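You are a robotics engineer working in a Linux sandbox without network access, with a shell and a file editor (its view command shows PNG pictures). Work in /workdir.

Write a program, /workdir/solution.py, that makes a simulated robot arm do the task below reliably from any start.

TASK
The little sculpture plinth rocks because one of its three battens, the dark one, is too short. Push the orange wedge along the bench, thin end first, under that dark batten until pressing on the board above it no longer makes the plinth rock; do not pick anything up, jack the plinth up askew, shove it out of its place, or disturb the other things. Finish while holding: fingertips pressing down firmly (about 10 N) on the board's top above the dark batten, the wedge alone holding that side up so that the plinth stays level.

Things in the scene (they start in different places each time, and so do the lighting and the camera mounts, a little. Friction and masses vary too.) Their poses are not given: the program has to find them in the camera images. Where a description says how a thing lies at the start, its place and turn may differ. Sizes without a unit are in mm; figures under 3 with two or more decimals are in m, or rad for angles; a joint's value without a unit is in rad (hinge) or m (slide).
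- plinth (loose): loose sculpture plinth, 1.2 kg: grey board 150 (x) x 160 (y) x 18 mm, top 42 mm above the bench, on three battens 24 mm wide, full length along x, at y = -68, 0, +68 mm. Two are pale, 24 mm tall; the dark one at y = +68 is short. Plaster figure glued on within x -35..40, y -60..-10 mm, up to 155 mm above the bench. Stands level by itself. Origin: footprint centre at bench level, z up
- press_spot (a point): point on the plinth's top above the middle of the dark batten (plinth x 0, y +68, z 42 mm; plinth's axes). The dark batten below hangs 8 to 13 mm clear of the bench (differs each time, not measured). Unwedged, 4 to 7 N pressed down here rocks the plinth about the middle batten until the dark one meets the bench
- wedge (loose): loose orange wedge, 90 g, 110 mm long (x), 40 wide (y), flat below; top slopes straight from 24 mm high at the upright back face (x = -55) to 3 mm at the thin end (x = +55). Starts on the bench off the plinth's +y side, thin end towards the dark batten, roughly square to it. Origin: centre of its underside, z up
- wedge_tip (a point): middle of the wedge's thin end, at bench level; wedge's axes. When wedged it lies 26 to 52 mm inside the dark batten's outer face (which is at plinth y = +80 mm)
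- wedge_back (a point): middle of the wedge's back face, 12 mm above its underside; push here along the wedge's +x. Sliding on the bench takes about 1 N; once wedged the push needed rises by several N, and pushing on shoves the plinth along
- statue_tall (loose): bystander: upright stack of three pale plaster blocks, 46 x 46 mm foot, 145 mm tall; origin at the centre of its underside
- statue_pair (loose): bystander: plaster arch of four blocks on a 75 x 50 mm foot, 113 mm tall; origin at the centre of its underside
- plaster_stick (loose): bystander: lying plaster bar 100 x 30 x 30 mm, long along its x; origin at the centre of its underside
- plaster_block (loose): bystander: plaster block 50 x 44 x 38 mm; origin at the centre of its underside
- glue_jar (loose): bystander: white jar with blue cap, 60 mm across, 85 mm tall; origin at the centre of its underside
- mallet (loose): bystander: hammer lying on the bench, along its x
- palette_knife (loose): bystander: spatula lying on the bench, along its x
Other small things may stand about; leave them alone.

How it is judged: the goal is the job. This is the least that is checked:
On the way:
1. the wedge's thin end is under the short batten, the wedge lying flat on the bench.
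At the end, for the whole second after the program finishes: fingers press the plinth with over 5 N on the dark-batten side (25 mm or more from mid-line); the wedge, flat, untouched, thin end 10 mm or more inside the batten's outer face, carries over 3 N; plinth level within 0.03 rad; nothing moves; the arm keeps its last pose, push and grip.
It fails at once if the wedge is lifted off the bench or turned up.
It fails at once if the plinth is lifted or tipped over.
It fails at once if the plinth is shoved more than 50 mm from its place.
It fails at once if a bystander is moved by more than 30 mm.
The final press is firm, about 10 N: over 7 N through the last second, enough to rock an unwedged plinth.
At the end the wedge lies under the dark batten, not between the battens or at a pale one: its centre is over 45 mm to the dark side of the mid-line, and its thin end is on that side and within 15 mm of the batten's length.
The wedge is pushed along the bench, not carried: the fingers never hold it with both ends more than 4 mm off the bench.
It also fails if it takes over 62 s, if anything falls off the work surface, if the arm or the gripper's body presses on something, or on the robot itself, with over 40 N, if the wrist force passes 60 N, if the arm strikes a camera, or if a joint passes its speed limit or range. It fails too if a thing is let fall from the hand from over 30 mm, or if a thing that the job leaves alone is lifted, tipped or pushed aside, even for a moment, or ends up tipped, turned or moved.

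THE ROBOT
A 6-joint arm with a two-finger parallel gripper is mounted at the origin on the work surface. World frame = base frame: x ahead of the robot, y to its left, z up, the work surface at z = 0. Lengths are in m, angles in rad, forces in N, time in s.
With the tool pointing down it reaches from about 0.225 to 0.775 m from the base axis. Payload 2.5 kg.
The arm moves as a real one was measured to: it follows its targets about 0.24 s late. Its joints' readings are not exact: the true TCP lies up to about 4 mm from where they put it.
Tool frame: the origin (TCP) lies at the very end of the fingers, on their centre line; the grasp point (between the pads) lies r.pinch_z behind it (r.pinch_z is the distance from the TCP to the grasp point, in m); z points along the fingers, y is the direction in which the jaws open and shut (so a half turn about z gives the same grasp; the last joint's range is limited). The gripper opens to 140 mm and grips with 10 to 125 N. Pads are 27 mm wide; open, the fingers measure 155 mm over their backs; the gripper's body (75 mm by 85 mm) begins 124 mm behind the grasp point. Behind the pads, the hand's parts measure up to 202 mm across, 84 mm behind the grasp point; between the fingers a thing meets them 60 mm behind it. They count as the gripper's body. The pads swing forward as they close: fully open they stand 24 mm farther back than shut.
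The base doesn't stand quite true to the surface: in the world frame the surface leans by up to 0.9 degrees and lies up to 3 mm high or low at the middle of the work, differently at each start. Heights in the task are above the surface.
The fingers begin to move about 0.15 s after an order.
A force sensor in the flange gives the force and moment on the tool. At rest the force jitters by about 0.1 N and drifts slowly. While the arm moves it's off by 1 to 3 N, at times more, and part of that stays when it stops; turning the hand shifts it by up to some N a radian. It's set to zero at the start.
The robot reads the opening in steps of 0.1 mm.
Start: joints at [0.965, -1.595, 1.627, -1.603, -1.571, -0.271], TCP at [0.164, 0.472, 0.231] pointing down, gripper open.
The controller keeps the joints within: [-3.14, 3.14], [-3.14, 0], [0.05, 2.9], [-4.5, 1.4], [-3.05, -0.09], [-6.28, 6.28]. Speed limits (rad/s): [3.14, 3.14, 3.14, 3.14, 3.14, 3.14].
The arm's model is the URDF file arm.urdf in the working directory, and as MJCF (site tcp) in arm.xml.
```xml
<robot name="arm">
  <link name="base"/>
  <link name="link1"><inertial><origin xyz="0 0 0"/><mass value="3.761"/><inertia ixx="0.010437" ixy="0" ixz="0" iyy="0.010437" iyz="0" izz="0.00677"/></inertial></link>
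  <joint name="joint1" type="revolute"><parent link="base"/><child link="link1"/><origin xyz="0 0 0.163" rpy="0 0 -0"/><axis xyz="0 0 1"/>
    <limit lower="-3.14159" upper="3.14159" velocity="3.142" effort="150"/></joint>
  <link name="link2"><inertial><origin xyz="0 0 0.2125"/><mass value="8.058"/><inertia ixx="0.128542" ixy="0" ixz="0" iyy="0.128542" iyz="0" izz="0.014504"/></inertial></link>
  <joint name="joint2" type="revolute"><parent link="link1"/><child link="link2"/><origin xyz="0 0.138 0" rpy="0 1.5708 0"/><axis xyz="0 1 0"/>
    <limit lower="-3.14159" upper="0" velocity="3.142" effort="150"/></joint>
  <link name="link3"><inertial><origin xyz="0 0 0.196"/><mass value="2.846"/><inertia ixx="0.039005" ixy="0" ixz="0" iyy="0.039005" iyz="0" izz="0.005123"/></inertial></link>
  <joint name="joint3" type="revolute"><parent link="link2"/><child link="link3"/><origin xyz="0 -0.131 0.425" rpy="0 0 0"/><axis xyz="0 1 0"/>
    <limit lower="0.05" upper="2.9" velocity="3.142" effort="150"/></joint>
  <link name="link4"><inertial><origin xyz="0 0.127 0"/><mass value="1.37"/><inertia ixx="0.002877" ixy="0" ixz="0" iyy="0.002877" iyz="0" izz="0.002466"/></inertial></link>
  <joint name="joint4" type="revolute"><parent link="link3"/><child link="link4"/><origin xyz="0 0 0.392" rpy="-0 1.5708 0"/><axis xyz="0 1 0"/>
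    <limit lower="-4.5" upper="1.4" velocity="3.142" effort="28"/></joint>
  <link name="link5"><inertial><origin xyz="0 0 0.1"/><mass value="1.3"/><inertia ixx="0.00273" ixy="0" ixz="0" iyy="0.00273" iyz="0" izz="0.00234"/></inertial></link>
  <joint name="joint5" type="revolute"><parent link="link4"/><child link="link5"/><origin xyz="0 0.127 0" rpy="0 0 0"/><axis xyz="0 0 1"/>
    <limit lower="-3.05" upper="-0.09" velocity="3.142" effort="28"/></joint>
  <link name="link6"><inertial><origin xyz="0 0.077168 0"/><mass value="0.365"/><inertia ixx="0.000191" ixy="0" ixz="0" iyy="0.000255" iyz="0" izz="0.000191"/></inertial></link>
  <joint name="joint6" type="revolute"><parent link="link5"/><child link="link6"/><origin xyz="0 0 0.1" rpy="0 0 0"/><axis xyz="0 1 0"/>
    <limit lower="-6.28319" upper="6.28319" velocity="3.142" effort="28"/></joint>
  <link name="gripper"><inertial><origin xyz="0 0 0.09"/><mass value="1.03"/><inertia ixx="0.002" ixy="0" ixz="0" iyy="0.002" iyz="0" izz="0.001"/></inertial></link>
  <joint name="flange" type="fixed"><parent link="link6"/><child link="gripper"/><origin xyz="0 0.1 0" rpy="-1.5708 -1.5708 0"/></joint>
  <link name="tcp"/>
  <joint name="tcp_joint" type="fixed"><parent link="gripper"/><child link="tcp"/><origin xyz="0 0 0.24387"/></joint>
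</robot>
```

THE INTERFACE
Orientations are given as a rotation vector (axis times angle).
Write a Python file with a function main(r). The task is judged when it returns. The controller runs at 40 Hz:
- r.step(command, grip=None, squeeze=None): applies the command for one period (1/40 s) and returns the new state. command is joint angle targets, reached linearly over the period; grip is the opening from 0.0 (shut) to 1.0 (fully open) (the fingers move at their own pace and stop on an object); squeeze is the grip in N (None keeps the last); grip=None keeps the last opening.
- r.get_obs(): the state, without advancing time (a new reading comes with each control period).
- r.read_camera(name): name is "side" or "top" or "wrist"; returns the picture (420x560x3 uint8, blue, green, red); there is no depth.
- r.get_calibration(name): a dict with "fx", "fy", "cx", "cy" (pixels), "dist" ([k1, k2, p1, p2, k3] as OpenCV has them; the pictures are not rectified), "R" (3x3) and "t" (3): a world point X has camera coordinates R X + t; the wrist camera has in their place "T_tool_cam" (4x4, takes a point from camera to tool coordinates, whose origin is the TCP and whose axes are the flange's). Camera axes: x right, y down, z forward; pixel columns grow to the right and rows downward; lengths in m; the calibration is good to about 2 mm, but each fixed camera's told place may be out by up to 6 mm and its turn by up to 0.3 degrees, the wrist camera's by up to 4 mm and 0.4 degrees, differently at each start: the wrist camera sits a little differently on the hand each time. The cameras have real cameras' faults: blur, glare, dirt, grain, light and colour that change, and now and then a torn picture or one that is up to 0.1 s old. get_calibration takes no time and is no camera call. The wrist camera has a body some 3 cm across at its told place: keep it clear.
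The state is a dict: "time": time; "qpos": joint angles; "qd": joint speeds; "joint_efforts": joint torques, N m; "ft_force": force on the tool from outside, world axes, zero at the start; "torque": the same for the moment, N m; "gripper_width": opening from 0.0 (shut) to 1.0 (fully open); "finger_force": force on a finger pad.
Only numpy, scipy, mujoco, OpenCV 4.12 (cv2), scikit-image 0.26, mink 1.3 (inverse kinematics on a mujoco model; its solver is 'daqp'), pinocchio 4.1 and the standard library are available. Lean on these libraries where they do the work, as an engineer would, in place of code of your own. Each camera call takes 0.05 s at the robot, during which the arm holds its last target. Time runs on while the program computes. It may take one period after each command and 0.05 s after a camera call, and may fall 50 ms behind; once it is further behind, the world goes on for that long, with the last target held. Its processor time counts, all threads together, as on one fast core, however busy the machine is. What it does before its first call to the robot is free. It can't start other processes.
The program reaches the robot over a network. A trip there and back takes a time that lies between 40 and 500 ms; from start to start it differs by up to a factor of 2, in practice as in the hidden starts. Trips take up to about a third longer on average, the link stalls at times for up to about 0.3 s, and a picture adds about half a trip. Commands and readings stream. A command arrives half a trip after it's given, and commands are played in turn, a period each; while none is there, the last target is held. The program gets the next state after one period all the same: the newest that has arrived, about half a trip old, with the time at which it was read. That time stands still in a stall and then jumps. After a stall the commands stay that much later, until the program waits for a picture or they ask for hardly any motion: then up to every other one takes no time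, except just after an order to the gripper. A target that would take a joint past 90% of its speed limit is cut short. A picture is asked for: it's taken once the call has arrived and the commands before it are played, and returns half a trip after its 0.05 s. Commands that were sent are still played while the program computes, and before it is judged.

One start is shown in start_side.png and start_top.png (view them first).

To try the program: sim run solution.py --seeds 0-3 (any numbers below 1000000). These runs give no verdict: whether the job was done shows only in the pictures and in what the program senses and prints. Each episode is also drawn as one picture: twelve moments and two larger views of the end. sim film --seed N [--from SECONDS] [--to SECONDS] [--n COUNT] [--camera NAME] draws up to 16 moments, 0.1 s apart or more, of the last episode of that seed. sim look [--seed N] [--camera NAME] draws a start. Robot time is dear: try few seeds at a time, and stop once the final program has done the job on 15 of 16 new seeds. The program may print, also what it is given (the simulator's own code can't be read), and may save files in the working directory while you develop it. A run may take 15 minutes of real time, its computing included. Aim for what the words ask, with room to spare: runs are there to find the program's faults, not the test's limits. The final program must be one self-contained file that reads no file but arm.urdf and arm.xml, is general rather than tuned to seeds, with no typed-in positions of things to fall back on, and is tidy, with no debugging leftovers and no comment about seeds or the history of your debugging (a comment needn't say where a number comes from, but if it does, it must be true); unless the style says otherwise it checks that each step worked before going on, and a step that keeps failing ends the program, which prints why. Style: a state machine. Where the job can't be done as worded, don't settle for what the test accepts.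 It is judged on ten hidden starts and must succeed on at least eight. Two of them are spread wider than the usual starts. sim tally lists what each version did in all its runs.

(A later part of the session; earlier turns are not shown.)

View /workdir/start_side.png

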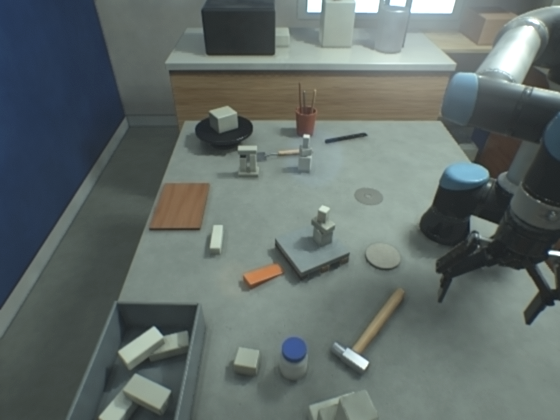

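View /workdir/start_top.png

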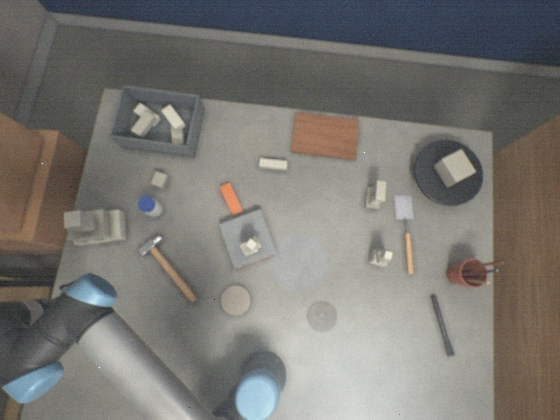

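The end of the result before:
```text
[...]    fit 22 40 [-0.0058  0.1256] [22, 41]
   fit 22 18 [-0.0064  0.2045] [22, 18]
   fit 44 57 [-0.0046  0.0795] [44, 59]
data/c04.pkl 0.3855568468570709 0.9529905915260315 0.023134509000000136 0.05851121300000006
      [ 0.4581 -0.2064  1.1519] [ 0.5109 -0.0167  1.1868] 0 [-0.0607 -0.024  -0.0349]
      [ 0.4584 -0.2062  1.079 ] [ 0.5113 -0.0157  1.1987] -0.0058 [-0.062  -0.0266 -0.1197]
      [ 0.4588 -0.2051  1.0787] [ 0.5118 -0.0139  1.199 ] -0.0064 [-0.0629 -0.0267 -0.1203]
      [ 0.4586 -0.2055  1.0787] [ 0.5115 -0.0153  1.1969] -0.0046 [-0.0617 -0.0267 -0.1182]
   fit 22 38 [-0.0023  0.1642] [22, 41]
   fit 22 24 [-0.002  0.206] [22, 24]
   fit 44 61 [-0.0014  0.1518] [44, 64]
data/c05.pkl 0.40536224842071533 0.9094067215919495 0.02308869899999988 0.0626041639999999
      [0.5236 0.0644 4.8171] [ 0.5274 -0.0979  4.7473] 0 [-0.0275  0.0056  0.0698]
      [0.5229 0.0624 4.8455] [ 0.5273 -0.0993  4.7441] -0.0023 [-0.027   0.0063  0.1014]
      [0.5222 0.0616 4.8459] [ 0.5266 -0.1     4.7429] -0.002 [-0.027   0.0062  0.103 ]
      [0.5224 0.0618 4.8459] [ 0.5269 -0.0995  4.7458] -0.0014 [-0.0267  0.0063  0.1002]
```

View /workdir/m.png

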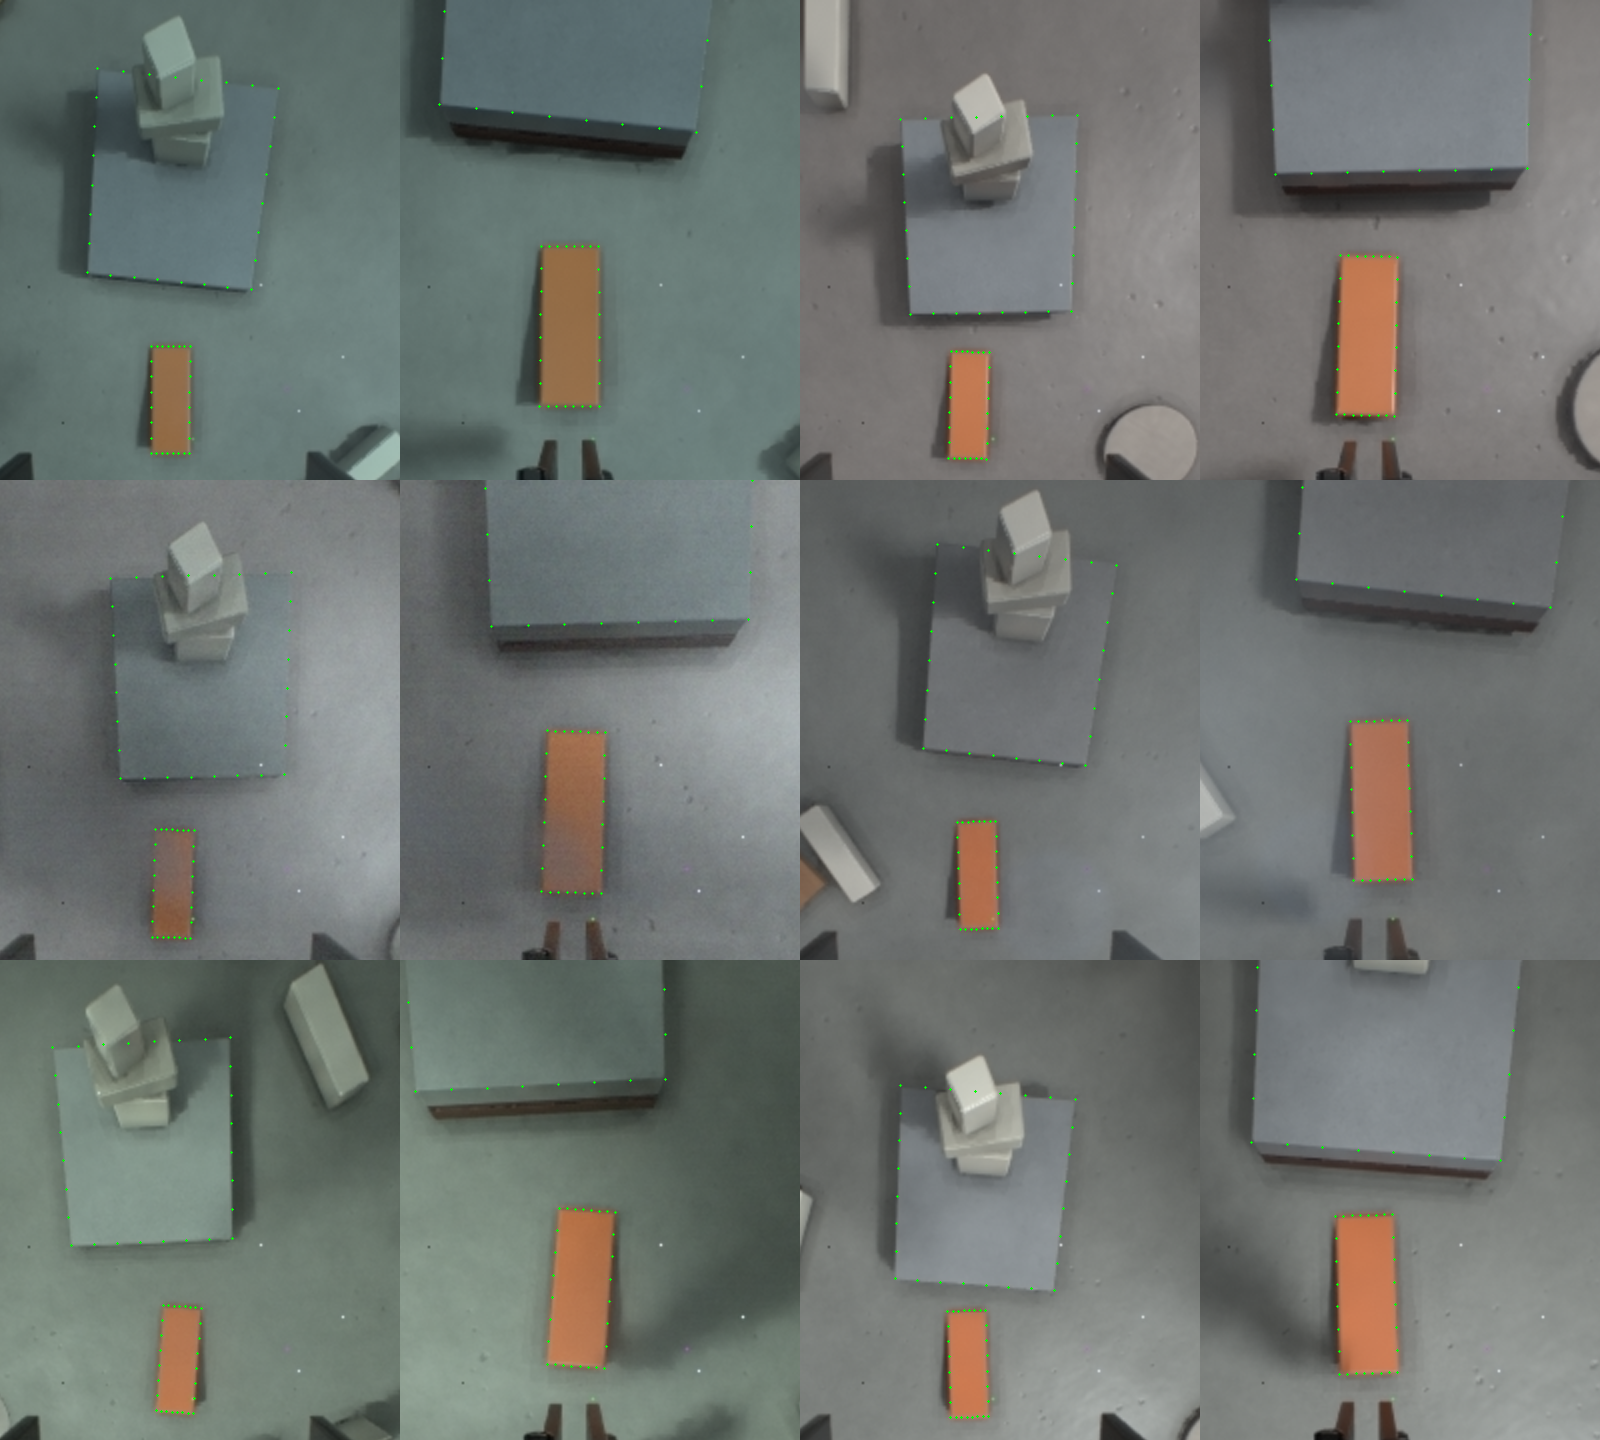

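```bash
cd /workdir; cp solution.py vision_part.py; cat > arm_part.py <<'E'


# ---------------------------------------------------------------- arm

Reading = namedtuple("Reading", "time tcp force")


def ease(share):
    """Minimum-jerk progress from 0 to 1."""
    return share ** 3 * (10 - 15 * share + 6 * share ** 2)


class Arm:
    """Streams tool poses to the robot and keeps the readings that come back."""

    def __init__(self, robot):
        model = mujoco.MjModel.from_xml_path("arm.xml")
        self.commanded, self.measured = mink.Configuration(model), mink.Configuration(model)
        self.task = mink.FrameTask("tcp", "site", position_cost=1.0, orientation_cost=0.5)
        self.robot = robot
        self.state = robot.get_obs()
        self.commanded.update(np.array(self.state["qpos"]))
        tool = self.tool_matrix()
        self.pose = np.r_[tool[:3, 3], np.arctan2(tool[1, 0], tool[0, 0]), 0.0]
        self.grip = None
        self.readings = []
        self.log = []  #DBG

    @property
    def time(self):
        return self.state["time"]

    def tool_matrix(self):
        self.measured.update(np.array(self.state["qpos"]))
        return self.measured.get_transform_frame_to_world("tcp", "site").as_matrix()

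    def step(self, pose=None):
        """One control period, towards `pose` or holding the last one."""
        if pose is not None:
            self.pose = np.array(pose)
            rotation = Rotation.from_euler("ZYX", [pose[3], -pose[4], np.pi]).as_matrix()
            self.task.set_target(mink.SE3.from_rotation_and_translation(mink.SO3.from_matrix(rotation), self.pose[:3]))
            for _ in range(2):
                velocity = mink.solve_ik(self.commanded, [self.task], 1.0, "daqp", damping=1e-6)
                self.commanded.integrate_inplace(velocity, 1.0)
            if np.linalg.norm(self.task.compute_error(self.commanded)) > 0.002:
                raise GiveUp(f"the tool cannot reach {np.round(self.pose[:3], 3)}")
        self.state = self.robot.step(self.commanded.q, grip=self.grip)
        if not self.readings or self.time > self.readings[-1].time:
            self.readings.append(Reading(self.time, self.tool_matrix()[:3, 3], np.array(self.state["ft_force"])))
        self.log.append(np.r_[self.time, self.pose, self.readings[-1].tcp, self.state["ft_force"], self.state["torque"], self.state["gripper_width"]])  #DBG

    def force(self, count):
        """Median of the latest `count` force readings."""
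        return np.median([reading.force for reading in self.readings[-count:]], axis=0)

    def follow(self, path, seconds, force_limit=None):
        """Run along path(0..1); with a limit, stop and fail if the force changes by more than that."""
        before = self.force(8) if force_limit else None
        count = max(round(seconds / DT), 1)
        for i in range(1, count + 1):
            self.step(path(ease(i / count)))
            if force_limit and np.linalg.norm(self.force(3) - before) > force_limit:
                self.back_to(self.readings[max(-8, -len(self.readings))].tcp)
                raise StepFailed("the fingers met something unexpected")

    def move(self, goal, speed, force_limit=None):
        """Straight move at a mean speed of `speed` (m/s) at most."""
        start, change = self.pose, goal - self.pose
        swing = wrap(np.arctan2(goal[1], goal[0]) - np.arctan2(start[1], start[0]))
        seconds = max(np.linalg.norm(change[:3]) / speed, abs(change[3] - swing) / TURN_RATE, 0.4)
        self.follow(lambda share: start + share * change, seconds, force_limit)

    def back_to(self, tcp):
        """Take back the travel commanded beyond a place the tool was seen at."""
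        start = self.pose
        for share in (1 / 3, 2 / 3, 1):
            self.step(start + share * (np.r_[tcp, start[3:]] - start))

    def hold(self, seconds):
        for _ in range(round(seconds / DT)):
            self.step()

    def settle(self):
        """Wait until the readings show the arm at rest at its target."""
        for _ in range(round(3 / DT)):
            self.step()
            if np.abs(self.state["qpos"] - self.commanded.q).max() < 0.001 and np.abs(self.state["qd"]).max() < 0.005:
                return
        raise StepFailed("the arm does not come to rest at its target")

    def look(self, camera):
        calibration, image = self.robot.get_calibration(camera), self.robot.read_camera(camera)
        self.step()
        if camera == "wrist":
            to_camera = np.linalg.inv(self.tool_matrix() @ np.asarray(calibration["T_tool_cam"]))
            view = View(image, calibration, to_camera[:3, :3], to_camera[:3, 3])
        else:
            view = View(image, calibration, calibration["R"], calibration["t"])
        VIEWS.append(dict(image=image, matrix=view.matrix, dist=view.dist, rvec=view.rvec, tvec=view.tvec))  #DBG
        return view
E
cat > exp_part.py <<'E'
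TURN_RATE=1.1
VIEWS=[]
class GiveUp(Exception): pass
import pickle,glob
def main(r):
    np.set_printoptions(precision=4,suppress=True)
    a=Arm(r); marks={}
    try: run(a,marks)
    finally: pickle.dump((VIEWS,marks,None,np.array(a.log)),open('data/e%02d.pkl'%len(glob.glob('data/e*.pkl')),'wb'))
def run(a,marks):
    V=[a.look('top'),a.look('side')]
    _,w=search_wedge(V,np.array([.5,0,0]),.45,.005,np.radians(np.arange(0,180,6)))
    res=[search_board(V,np.r_[to_world(x,[.185,0]),x[2]],.07,.0025,np.radians(np.arange(-28,29,2)))+(x,) for x in (w,w+[0,0,np.pi])]
    _,b,w=max(res,key=lambda t:t[0])
    k=a.pose[3]+wrap(w[2]-a.pose[3])-w[2]; w[2]+=k; b[2]+=k
    a.move(np.r_[w[:2],.21,w[2],0],.3); a.settle(); A=a.look('wrist')
    _,w=search_wedge([A],w,0.09,0.002,np.radians(np.arange(-12,13,3)))
    _,b=search_board([A],b,0.03,0.0015,np.radians(np.arange(-9,10,1.5)))
    sc=fit_scene([A],Scene(w,b,0),.005)
    a.grip=.1; a.hold(.5)
    def behind(w,gap,z): return np.r_[to_world(w,[-.055-.0135-gap,0]),sc.bench+z,w[2],.1]
    a.move(behind(sc.wedge,.012,.06),.15); a.settle(); B=a.look('wrist')
    sc=fit_scene([A,B],sc,.005); print(sc,tip_on_batten(sc))
    marks['down']=len(a.log)
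    a.move(behind(sc.wedge,.012,.011),.04,8); a.settle()
    marks['push']=len(a.log)
    a.move(behind(sc.wedge,0,.011),.02,8)
    d,y,sk=tip_on_batten(sc); c=to_local(sc.board,sc.wedge[:2]); L=.012-d
    yy=c[1]+sk*L/2; yy-=np.clip(yy,-.15*L,.15*L)
    goal=np.r_[to_world(sc.board,[-.08+.012-.055,yy]),sc.wedge[2]-sk]; w=sc.wedge
    a.follow(lambda s:behind(w+s*(goal-w),0,.011),L/.025,10); a.settle()
    sc=fit_scene([a.look('wrist')],sc._replace(wedge=goal),.0005); print(sc,tip_on_batten(sc),yy)
    marks['seat']=len(a.log)
    u=np.r_[np.cos(goal[2]),np.sin(goal[2]),0]; f0=a.force(8); p0=a.pose; n=0
    for i in range(440):
        a.step(a.pose+np.r_[u*.005*DT,0,0])
        if -(a.force(3)-f0)@u>3.5: n+=1
        if n>15: break
    marks['seated']=len(a.log)
    a.settle(); a.hold(.3); tr=(a.pose-p0)[:2]
    b0=sc.board
    sc=fit_scene([a.look('wrist')],sc._replace(wedge=sc.wedge+np.r_[tr,0]),.0005); print(sc,tip_on_batten(sc),tr@u[:2],to_local(b0,sc.board[:2]))
    a.move(a.pose-np.r_[u*.008,0,0],.03)
    a.move(np.r_[a.pose[:2],sc.bench+.065,a.pose[3:]],.08)
    P=np.r_[to_world(sc.board,PRESS_SPOT),sc.bench+.042,sc.board[2],0]
    a.move(P+[0,0,.023,0,0],.1); a.move(P+[0,0,.007,0,0],.03); a.settle(); a.hold(.3); a.look('wrist')
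    marks['press']=len(a.log); f0=a.force(10); print(P)
    for i in range(400):
        a.step(a.pose-[0,0,.0015*DT,0,0])
        if (a.force(2)-f0)[2]>6: break
    marks['stop']=len(a.log)
    a.hold(2); a.look('wrist')
E
cat vision_part.py arm_part.py exp_part.py > exp.py; sim run exp.py --seeds 6-8
cat > plot.py <<'E'
import pickle,sys,numpy as np,cv2
def panel(x,ys,title,W=520,H=300):
    im=np.full((H,W,3),255,'uint8'); lo=min(y.min() for y in ys); hi=max(y.max() for y in ys)+1e-6
    X=lambda v:(40+(v-x.min())/(np.ptp(x)+1e-9)*(W-50)); Y=lambda v:H-20-(v-lo)/(hi-lo)*(H-45)
    def ticks(a,b):
        s=10**np.floor(np.log10((b-a)/3)); s*=1 if (b-a)/s<8 else 2 if (b-a)/s<16 else 5
        return np.arange(np.ceil(a/s)*s,b,s)
    for t in ticks(lo,hi): cv2.line(im,(40,int(Y(t))),(W,int(Y(t))),(220,)*3); cv2.putText(im,'%g'%round(t,3),(2,int(Y(t))),0,.4,(0,0,0))
    for t in ticks(x.min(),x.max()): cv2.line(im,(int(X(t)),20),(int(X(t)),H-20),(220,)*3); cv2.putText(im,'%g'%round(t,3),(int(X(t))-8,H-5),0,.4,(0,0,0))
    for y,c in zip(ys,[(0,0,220),(0,160,0),(220,0,0),(0,0,0),(200,0,200)]): cv2.polylines(im,[np.c_[X(x),Y(y)].astype(np.int32)],False,c,1,cv2.LINE_AA)
    cv2.putText(im,title,(45,14),0,.45,(0,0,0)); return im
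rows=[]
for f in sys.argv[1:]:
    _,m,_,L=pickle.load(open(f,'rb'))
    yaw=L[m['seat'],4]; R=np.array([[np.cos(yaw),np.sin(yaw),0],[-np.sin(yaw),np.cos(yaw),0],[0,0,1]])
    F=L[:,9:12]@R.T; P=L[:,6:9]@R.T*1e3; C=L[:,1:4]@R.T*1e3; t=L[:,0]
    s=slice(m['down'],m['seated']+50); a=panel(t[s],list((F[s]-F[m['push']]).T),f+' F fwd(r) lat(g) up(b); seat at %.1f'%t[m['seat']])
    s=slice(m['press'],None); b=panel(t[s],list((F[s]-F[m['press']]).T)+[P[s,2]-P[m['press'],2],C[s,2]-P[m['press'],2]],'press F, z meas(k), cmd(m)')
    c=panel(P[s,2]-P[m['press'],2],[(F[s]-F[m['press']])[:,2]],'Fz vs z')
    rows.append(np.hstack([a,b,c]))
cv2.imwrite('m.png',np.vstack(rows))
E
python3 plot.py data/e0*.pkl
```

View /workdir/m.png

```text
seed 6: stopped at 20.18 s: the program stopped with an error, or used up its computing time (20.18 s, 0.08 s of it while the program computed)
  peaks (forces smoothed over 0.04 s; joint_speed as a share of its limit): {'wrist_N': 4.38, 'joint_speed': 0.51}
  printed:
    Traceback (most recent call last):
      File "/workdir/exp.py", line 327, in main
        try: run(a,marks)
             ~~~^^^^^^^^^
      File "/workdir/exp.py", line 359, in run
        a.settle(); a.hold(.3); tr=(a.pose-p0)[:2]
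        ~~~~~~~~^^
      File "/workdir/exp.py", line 308, in settle
        raise StepFailed("the arm does not come to rest at its target")
    program.StepFailed: the arm does not come to rest at its target
       fit 22 33 [0.0034 0.1511] [22, 36]
       fit 44 51 [0.0032 0.2009] [44, 54]
    Scene(wedge=array([ 0.5122,  0.0853, -1.4966]), board=array([ 0.507 , -0.1013, -1.4409]), bench=np.float64(0.0032232572884012844)) (np.float64(-0.04940652178857581), np.float64(0.02634542073381094), np.float64(-0.05576911865815681))
       fit 17 23 [0.0032 0.2416] [17, 23]
    Scene(wedge=array([ 0.5092,  0.0234, -1.4382]), board=array([ 0.507 , -0.1015, -1.4404]), bench=np.float64(0.0032244989465443977)) (np.float64(0.01152143353638739), np.float64(0.018558032378449527), np.float64(0.0021936877850476932)) 0.018487860454851825
seed 7: stopped at 20.24 s: the program stopped with an error, or used up its computing time (20.24 s, 0.09 s of it while the program computed)
  peaks (forces smoothed over 0.04 s; joint_speed as a share of its limit): {'wrist_N': 4.84, 'joint_speed': 0.59}
  printed:
    Traceback (most recent call last):
      File "/workdir/exp.py", line 327, in main
        try: run(a,marks)
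             ~~~^^^^^^^^^
      File "/workdir/exp.py", line 359, in run
        a.settle(); a.hold(.3); tr=(a.pose-p0)[:2]
        ~~~~~~~~^^
      File "/workdir/exp.py", line 308, in settle
        raise StepFailed("the arm does not come to rest at its target")
    program.StepFailed: the arm does not come to rest at its target
       fit 22 39 [0.0006 0.1215] [22, 39]
       fit 44 53 [0.002  0.0324] [44, 55]
    Scene(wedge=array([0.4988, 0.0084, 1.8802]), board=array([0.4458, 0.1954, 1.7853]), bench=np.float64(0.0020110701078792986)) (np.float64(-0.05927390796710734), np.float64(-0.006763062383290272), np.float64(0.09494660644574804))
       fit 17 23 [0.0017 0.0912] [17, 23]
    Scene(wedge=array([0.4723, 0.075 , 1.7827]), board=array([0.4453, 0.1963, 1.7872]), bench=np.float64(0.0017305643274928945)) (np.float64(0.010719096467144862), np.float64(-0.0006496426241073377), np.float64(-0.004505434405608355)) 0.0
seed 8: stopped at 22.56 s: the program stopped with an error, or used up its computing time (22.56 s, 0.08 s of it while the program computed)
  peaks (forces smoothed over 0.04 s; joint_speed as a share of its limit): {'wrist_N': 4.8, 'joint_speed': 0.55}
  printed:
    Traceback (most recent call last):
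      File "/workdir/exp.py", line 327, in main
        try: run(a,marks)
             ~~~^^^^^^^^^
      File "/workdir/exp.py", line 359, in run
        a.settle(); a.hold(.3); tr=(a.pose-p0)[:2]
        ~~~~~~~~^^
      File "/workdir/exp.py", line 308, in settle
        raise StepFailed("the arm does not come to rest at its target")
    program.StepFailed: the arm does not come to rest at its target
       fit 22 41 [-0.0007  0.0888] [22, 41]
       fit 44 61 [0.0001 0.0642] [44, 61]
    Scene(wedge=array([ 0.4099,  0.1982, -0.9654]), board=array([ 0.4959,  0.047 , -0.9233]), bench=np.float64(9.587046343424762e-05)) (np.float64(-0.03752036223005584), np.float64(0.02027008356538025), np.float64(-0.042105443821477184))
       fit 17 23 [-0.0003  0.1143] [17, 23]
    Scene(wedge=array([ 0.4326,  0.154 , -0.9277]), board=array([ 0.4966,  0.0469, -0.924 ]), bench=np.float64(-0.0003152667004376772)) (np.float64(0.010967499539829922), np.float64(0.01334332551896359), np.float64(-0.0036349144364793418)) 0.014114606018825731
seed 6 drawn, picture: /workdir/pics/film_10_6.png
seed 7 drawn, picture: /workdir/pics/film_10_7.png
seed 8 drawn, picture: /workdir/pics/film_10_8.png
3 run
Traceback (most recent call last):
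  File "/workdir/plot.py", line 18, in <module>
    s=slice(m['press'],None); b=panel(t[s],list((F[s]-F[m['press']]).T)+[P[s,2]-P[m['press'],2],C[s,2]-P[m['press'],2]],'press F, z meas(k), cmd(m)')
            ~^^^^^^^^^
KeyError: 'press'
```

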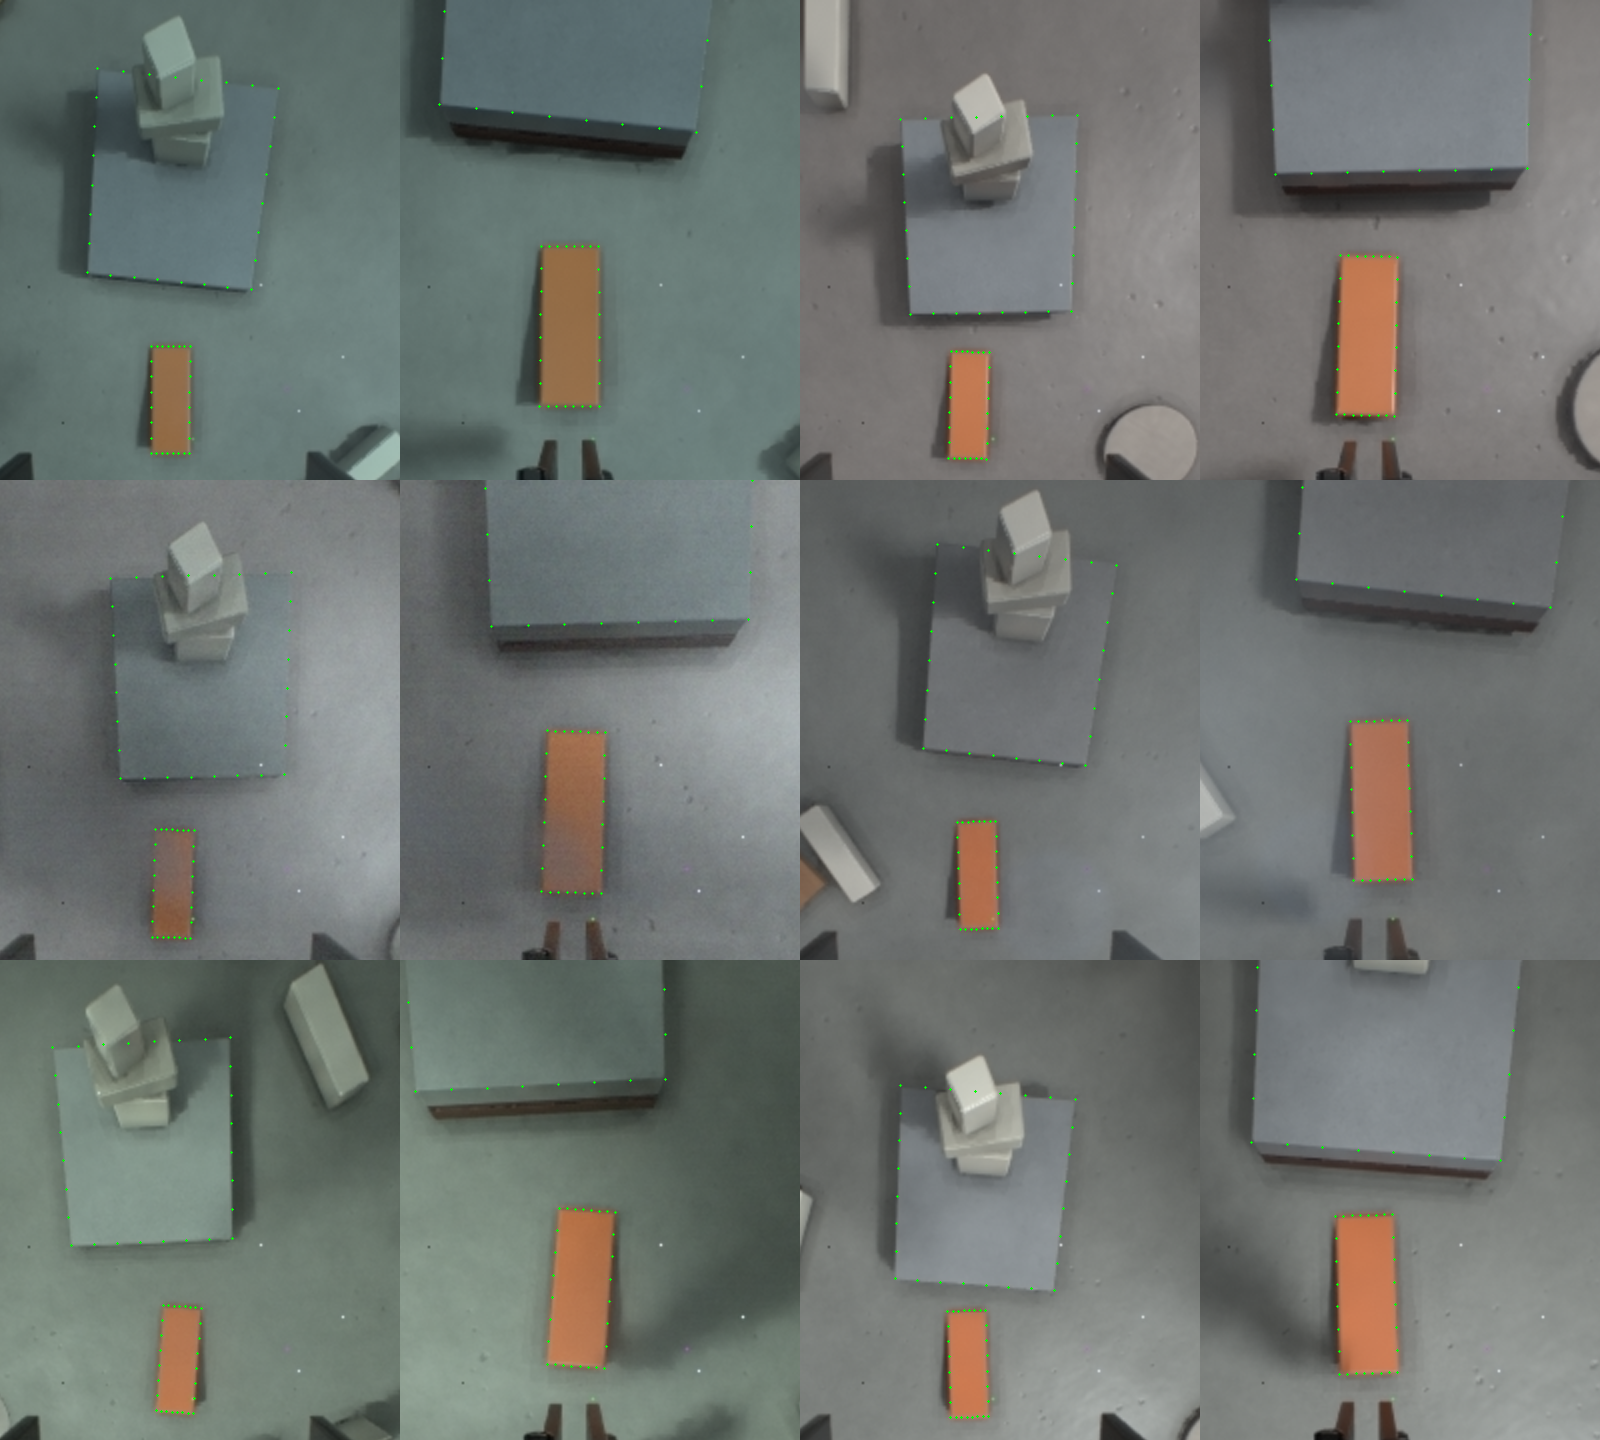

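```bash
cd /workdir; python3 - <<'E'
s=open('plot.py').read()
s=s.replace("    s=slice(m['press'],None);","    if 'press' not in m:\n        s=slice(m['seat'],None); rows.append(np.hstack([a,panel(t[s],list((C-P)[s].T),'cmd-meas'),panel(P[s,0]-P[s.start,0],[F[s,0]-F[s.start,0]],'F vs x')])); continue\n    s=slice(m['press'],None);")
open('plot.py','w').write(s)
E
python3 plot.py data/e0*.pkl
```

View /workdir/m.png

View /workdir/pics/film_10_7.png

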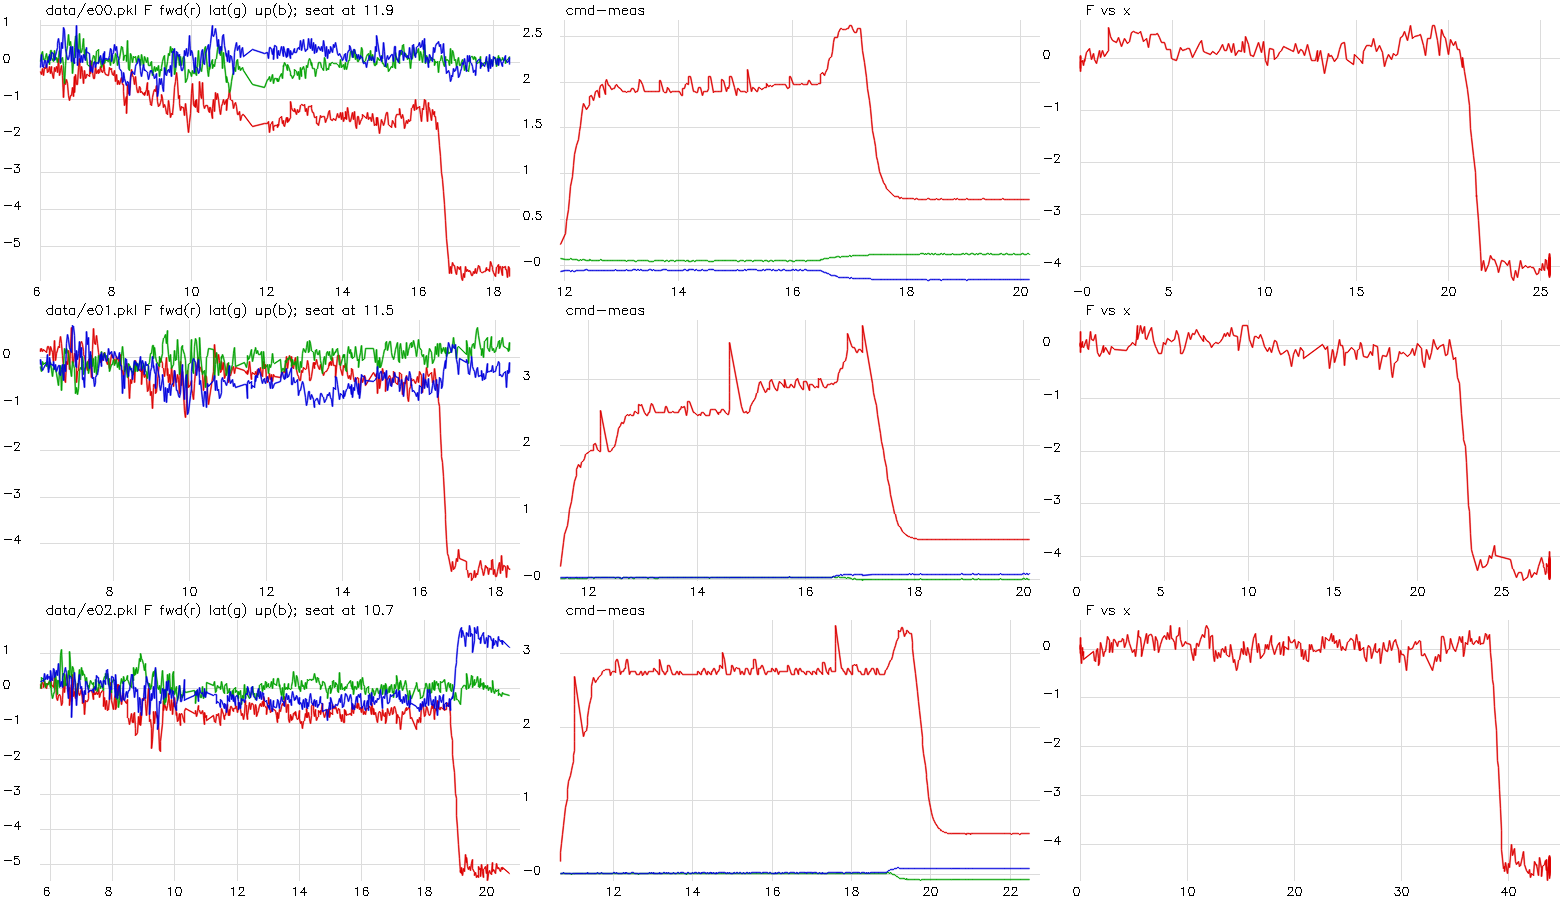

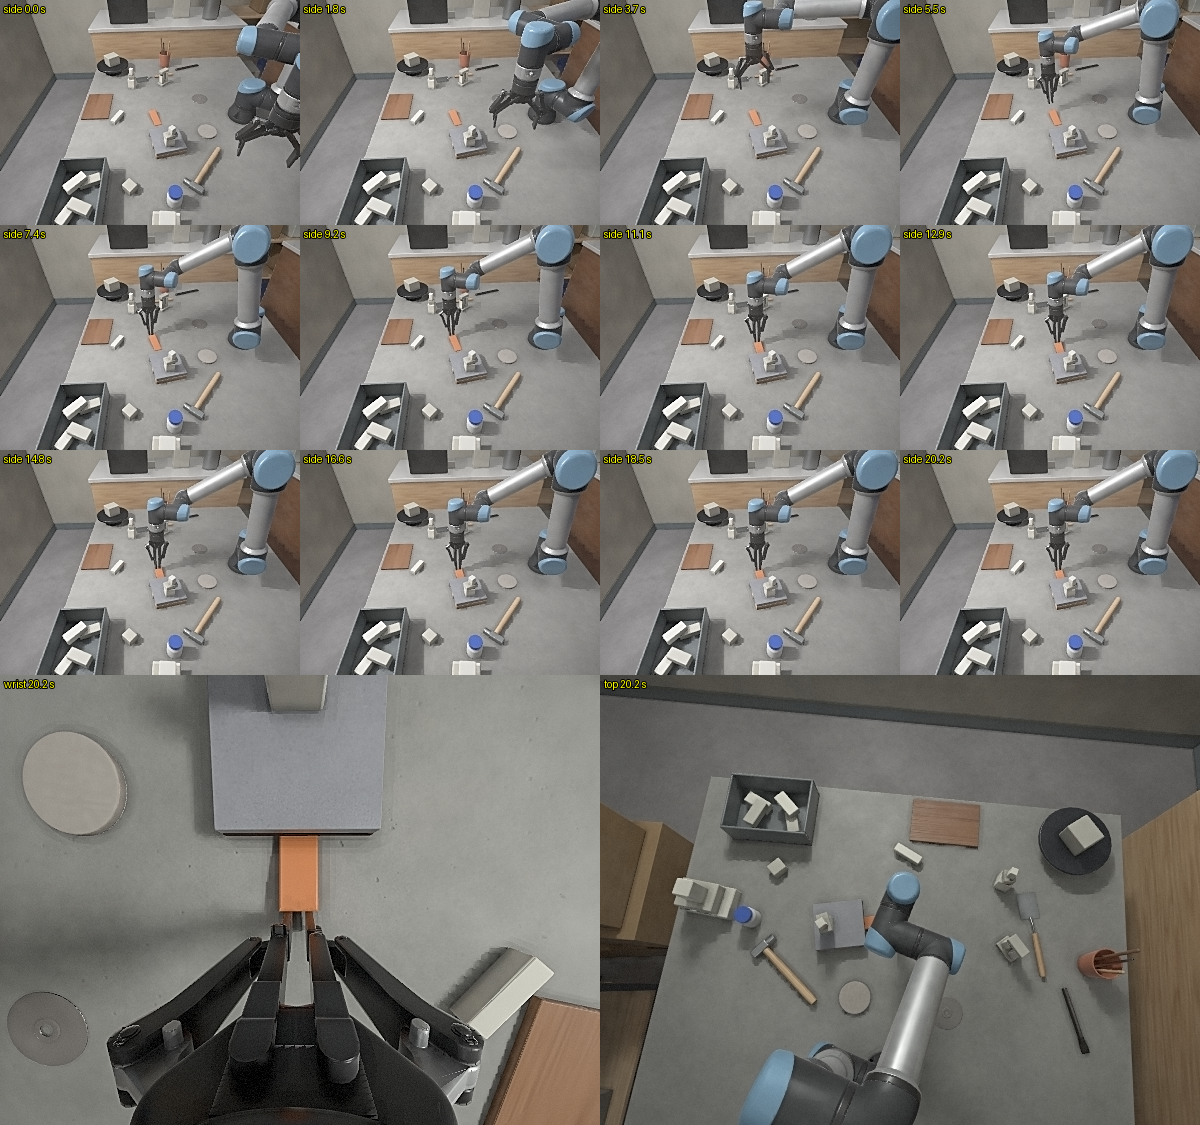

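```bash
cd /workdir; rm data/e0*; sed -i 's/self.commanded.q).max() < 0.001/self.commanded.q).max() < 0.004/' arm_part.py; sed -i 's/@u>3.5: n+=1/@u>1.8: n+=1/; s/if n>15/if n>2/; s/u\*.005\*DT/u*.004*DT/; s/range(440)/range(520)/' exp_part.py; cat vision_part.py arm_part.py exp_part.py > exp.py; sim run exp.py --seeds 9-11;python3 plot.py data/e0*.pkl
```

View /workdir/m.png

```text
seed 9: ran (37.0 s, 0.14 s of it while the program computed)
  peaks (forces smoothed over 0.04 s; joint_speed as a share of its limit): {'wrist_N': 13.93, 'joint_speed': 0.64}
  printed:
       fit 22 39 [0.0012 0.0006] [22, 39]
       fit 44 53 [-0.0003  0.0373] [44, 56]
    Scene(wedge=array([0.6392, 0.1042, 4.0046]), board=array([ 0.4856, -0.0183,  3.8788]), bench=np.float64(-0.00025846872406388636)) (np.float64(-0.06157994212138783), np.float64(0.019502233239052764), np.float64(0.12581013421472775))
       fit 17 25 [0.0003 0.0275] [17, 25]
    Scene(wedge=array([0.5807, 0.0585, 3.8964]), board=array([ 0.4862, -0.0176,  3.8782]), bench=np.float64(0.0002863638201139335)) (np.float64(0.013839415978178046), np.float64(0.008062839443624452), np.float64(0.018160210806650756)) 0.00619247530632557
       fit 9 31 [0.0003 0.0159] [9, 31]
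    Scene(wedge=array([0.5501, 0.0319, 3.8798]), board=array([ 0.4854, -0.0187,  3.8776]), bench=np.float64(0.0002646553423433659)) (np.float64(0.05307730735457989), np.float64(0.006053131594097828), np.float64(0.0021816283656099777)) 0.04130000000001059 [0.0013 0.0002]
    [0.5358 0.0269 0.0423 3.8776 0.    ]
seed 10: ran (29.92 s, 0.13 s of it while the program computed)
  peaks (forces smoothed over 0.04 s; joint_speed as a share of its limit): {'wrist_N': 13.78, 'joint_speed': 0.49}
  printed:
       fit 22 39 [-0.0028  0.1611] [22, 39]
       fit 44 61 [-0.0016  0.1511] [44, 61]
    Scene(wedge=array([ 0.5223,  0.0619, -1.439 ]), board=array([ 0.5269, -0.0994, -1.5367]), bench=np.float64(-0.0015990962661262007)) (np.float64(-0.02660846056806558), np.float64(0.006261246545702021), np.float64(0.09776412208737728))
       fit 17 23 [-0.0022  0.2101] [17, 23]
    Scene(wedge=array([ 0.5221,  0.0251, -1.5349]), board=array([ 0.5263, -0.1001, -1.5411]), bench=np.float64(-0.0021604004892809866)) (np.float64(0.00971136718641584), np.float64(-0.00014521867132233644), np.float64(0.0062297323225948276)) 0.0
       fit 11 29 [-0.0024  0.2227] [11, 29]
    Scene(wedge=array([ 0.5231, -0.0086, -1.5377]), board=array([ 0.5265, -0.1003, -1.541 ]), bench=np.float64(-0.0024161880581596543)) (np.float64(0.04320885871761372), np.float64(-0.0004782394197930398), np.float64(0.0033026023578637265)) 0.03429999999999952 [0.0002 0.0002]
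    [ 0.5245 -0.0323  0.0396 -1.541   0.    ]
seed 11: ran (29.72 s, 0.21 s of it while the program computed)
  peaks (forces smoothed over 0.04 s; joint_speed as a share of its limit): {'wrist_N': 14.27, 'joint_speed': 0.51}
  printed:
       fit 22 40 [-0.0058  0.1401] [22, 40]
       fit 44 54 [-0.0044  0.0504] [44, 58]
    Scene(wedge=array([ 0.4584, -0.2056,  1.0788]), board=array([ 0.5115, -0.0158,  1.1959]), bench=np.float64(-0.004406600045255584)) (np.float64(-0.0614939104895101), np.float64(-0.026488644701283325), np.float64(-0.11707127419643726))
       fit 17 25 [-0.0064  0.1308] [17, 25]
    Scene(wedge=array([ 0.478 , -0.1378,  1.1898]), board=array([ 0.5094, -0.018 ,  1.194 ]), bench=np.float64(-0.0063989499095319985)) (np.float64(0.011968268293207851), np.float64(-0.015140288089357053), np.float64(-0.004154080212394717)) -0.013342349144160631
       fit 13 27 [-0.0066  0.131 ] [13, 27]
    Scene(wedge=array([ 0.4862, -0.1168,  1.1898]), board=array([ 0.5104, -0.0145,  1.1984]), bench=np.float64(-0.006563234586338177)) (np.float64(0.03084899668199697), np.float64(-0.015160321266035958), np.float64(-0.00854581504014007)) 0.023199999999995807 [0.0036 0.0003]
    [ 0.4857 -0.0778  0.0354  1.1984  0.    ]
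seed 9 drawn, picture: /workdir/pics/film_13_9.png
seed 10 drawn, picture: /workdir/pics/film_13_10.png
seed 11 drawn, picture: /workdir/pics/film_13_11.png
3 run
```

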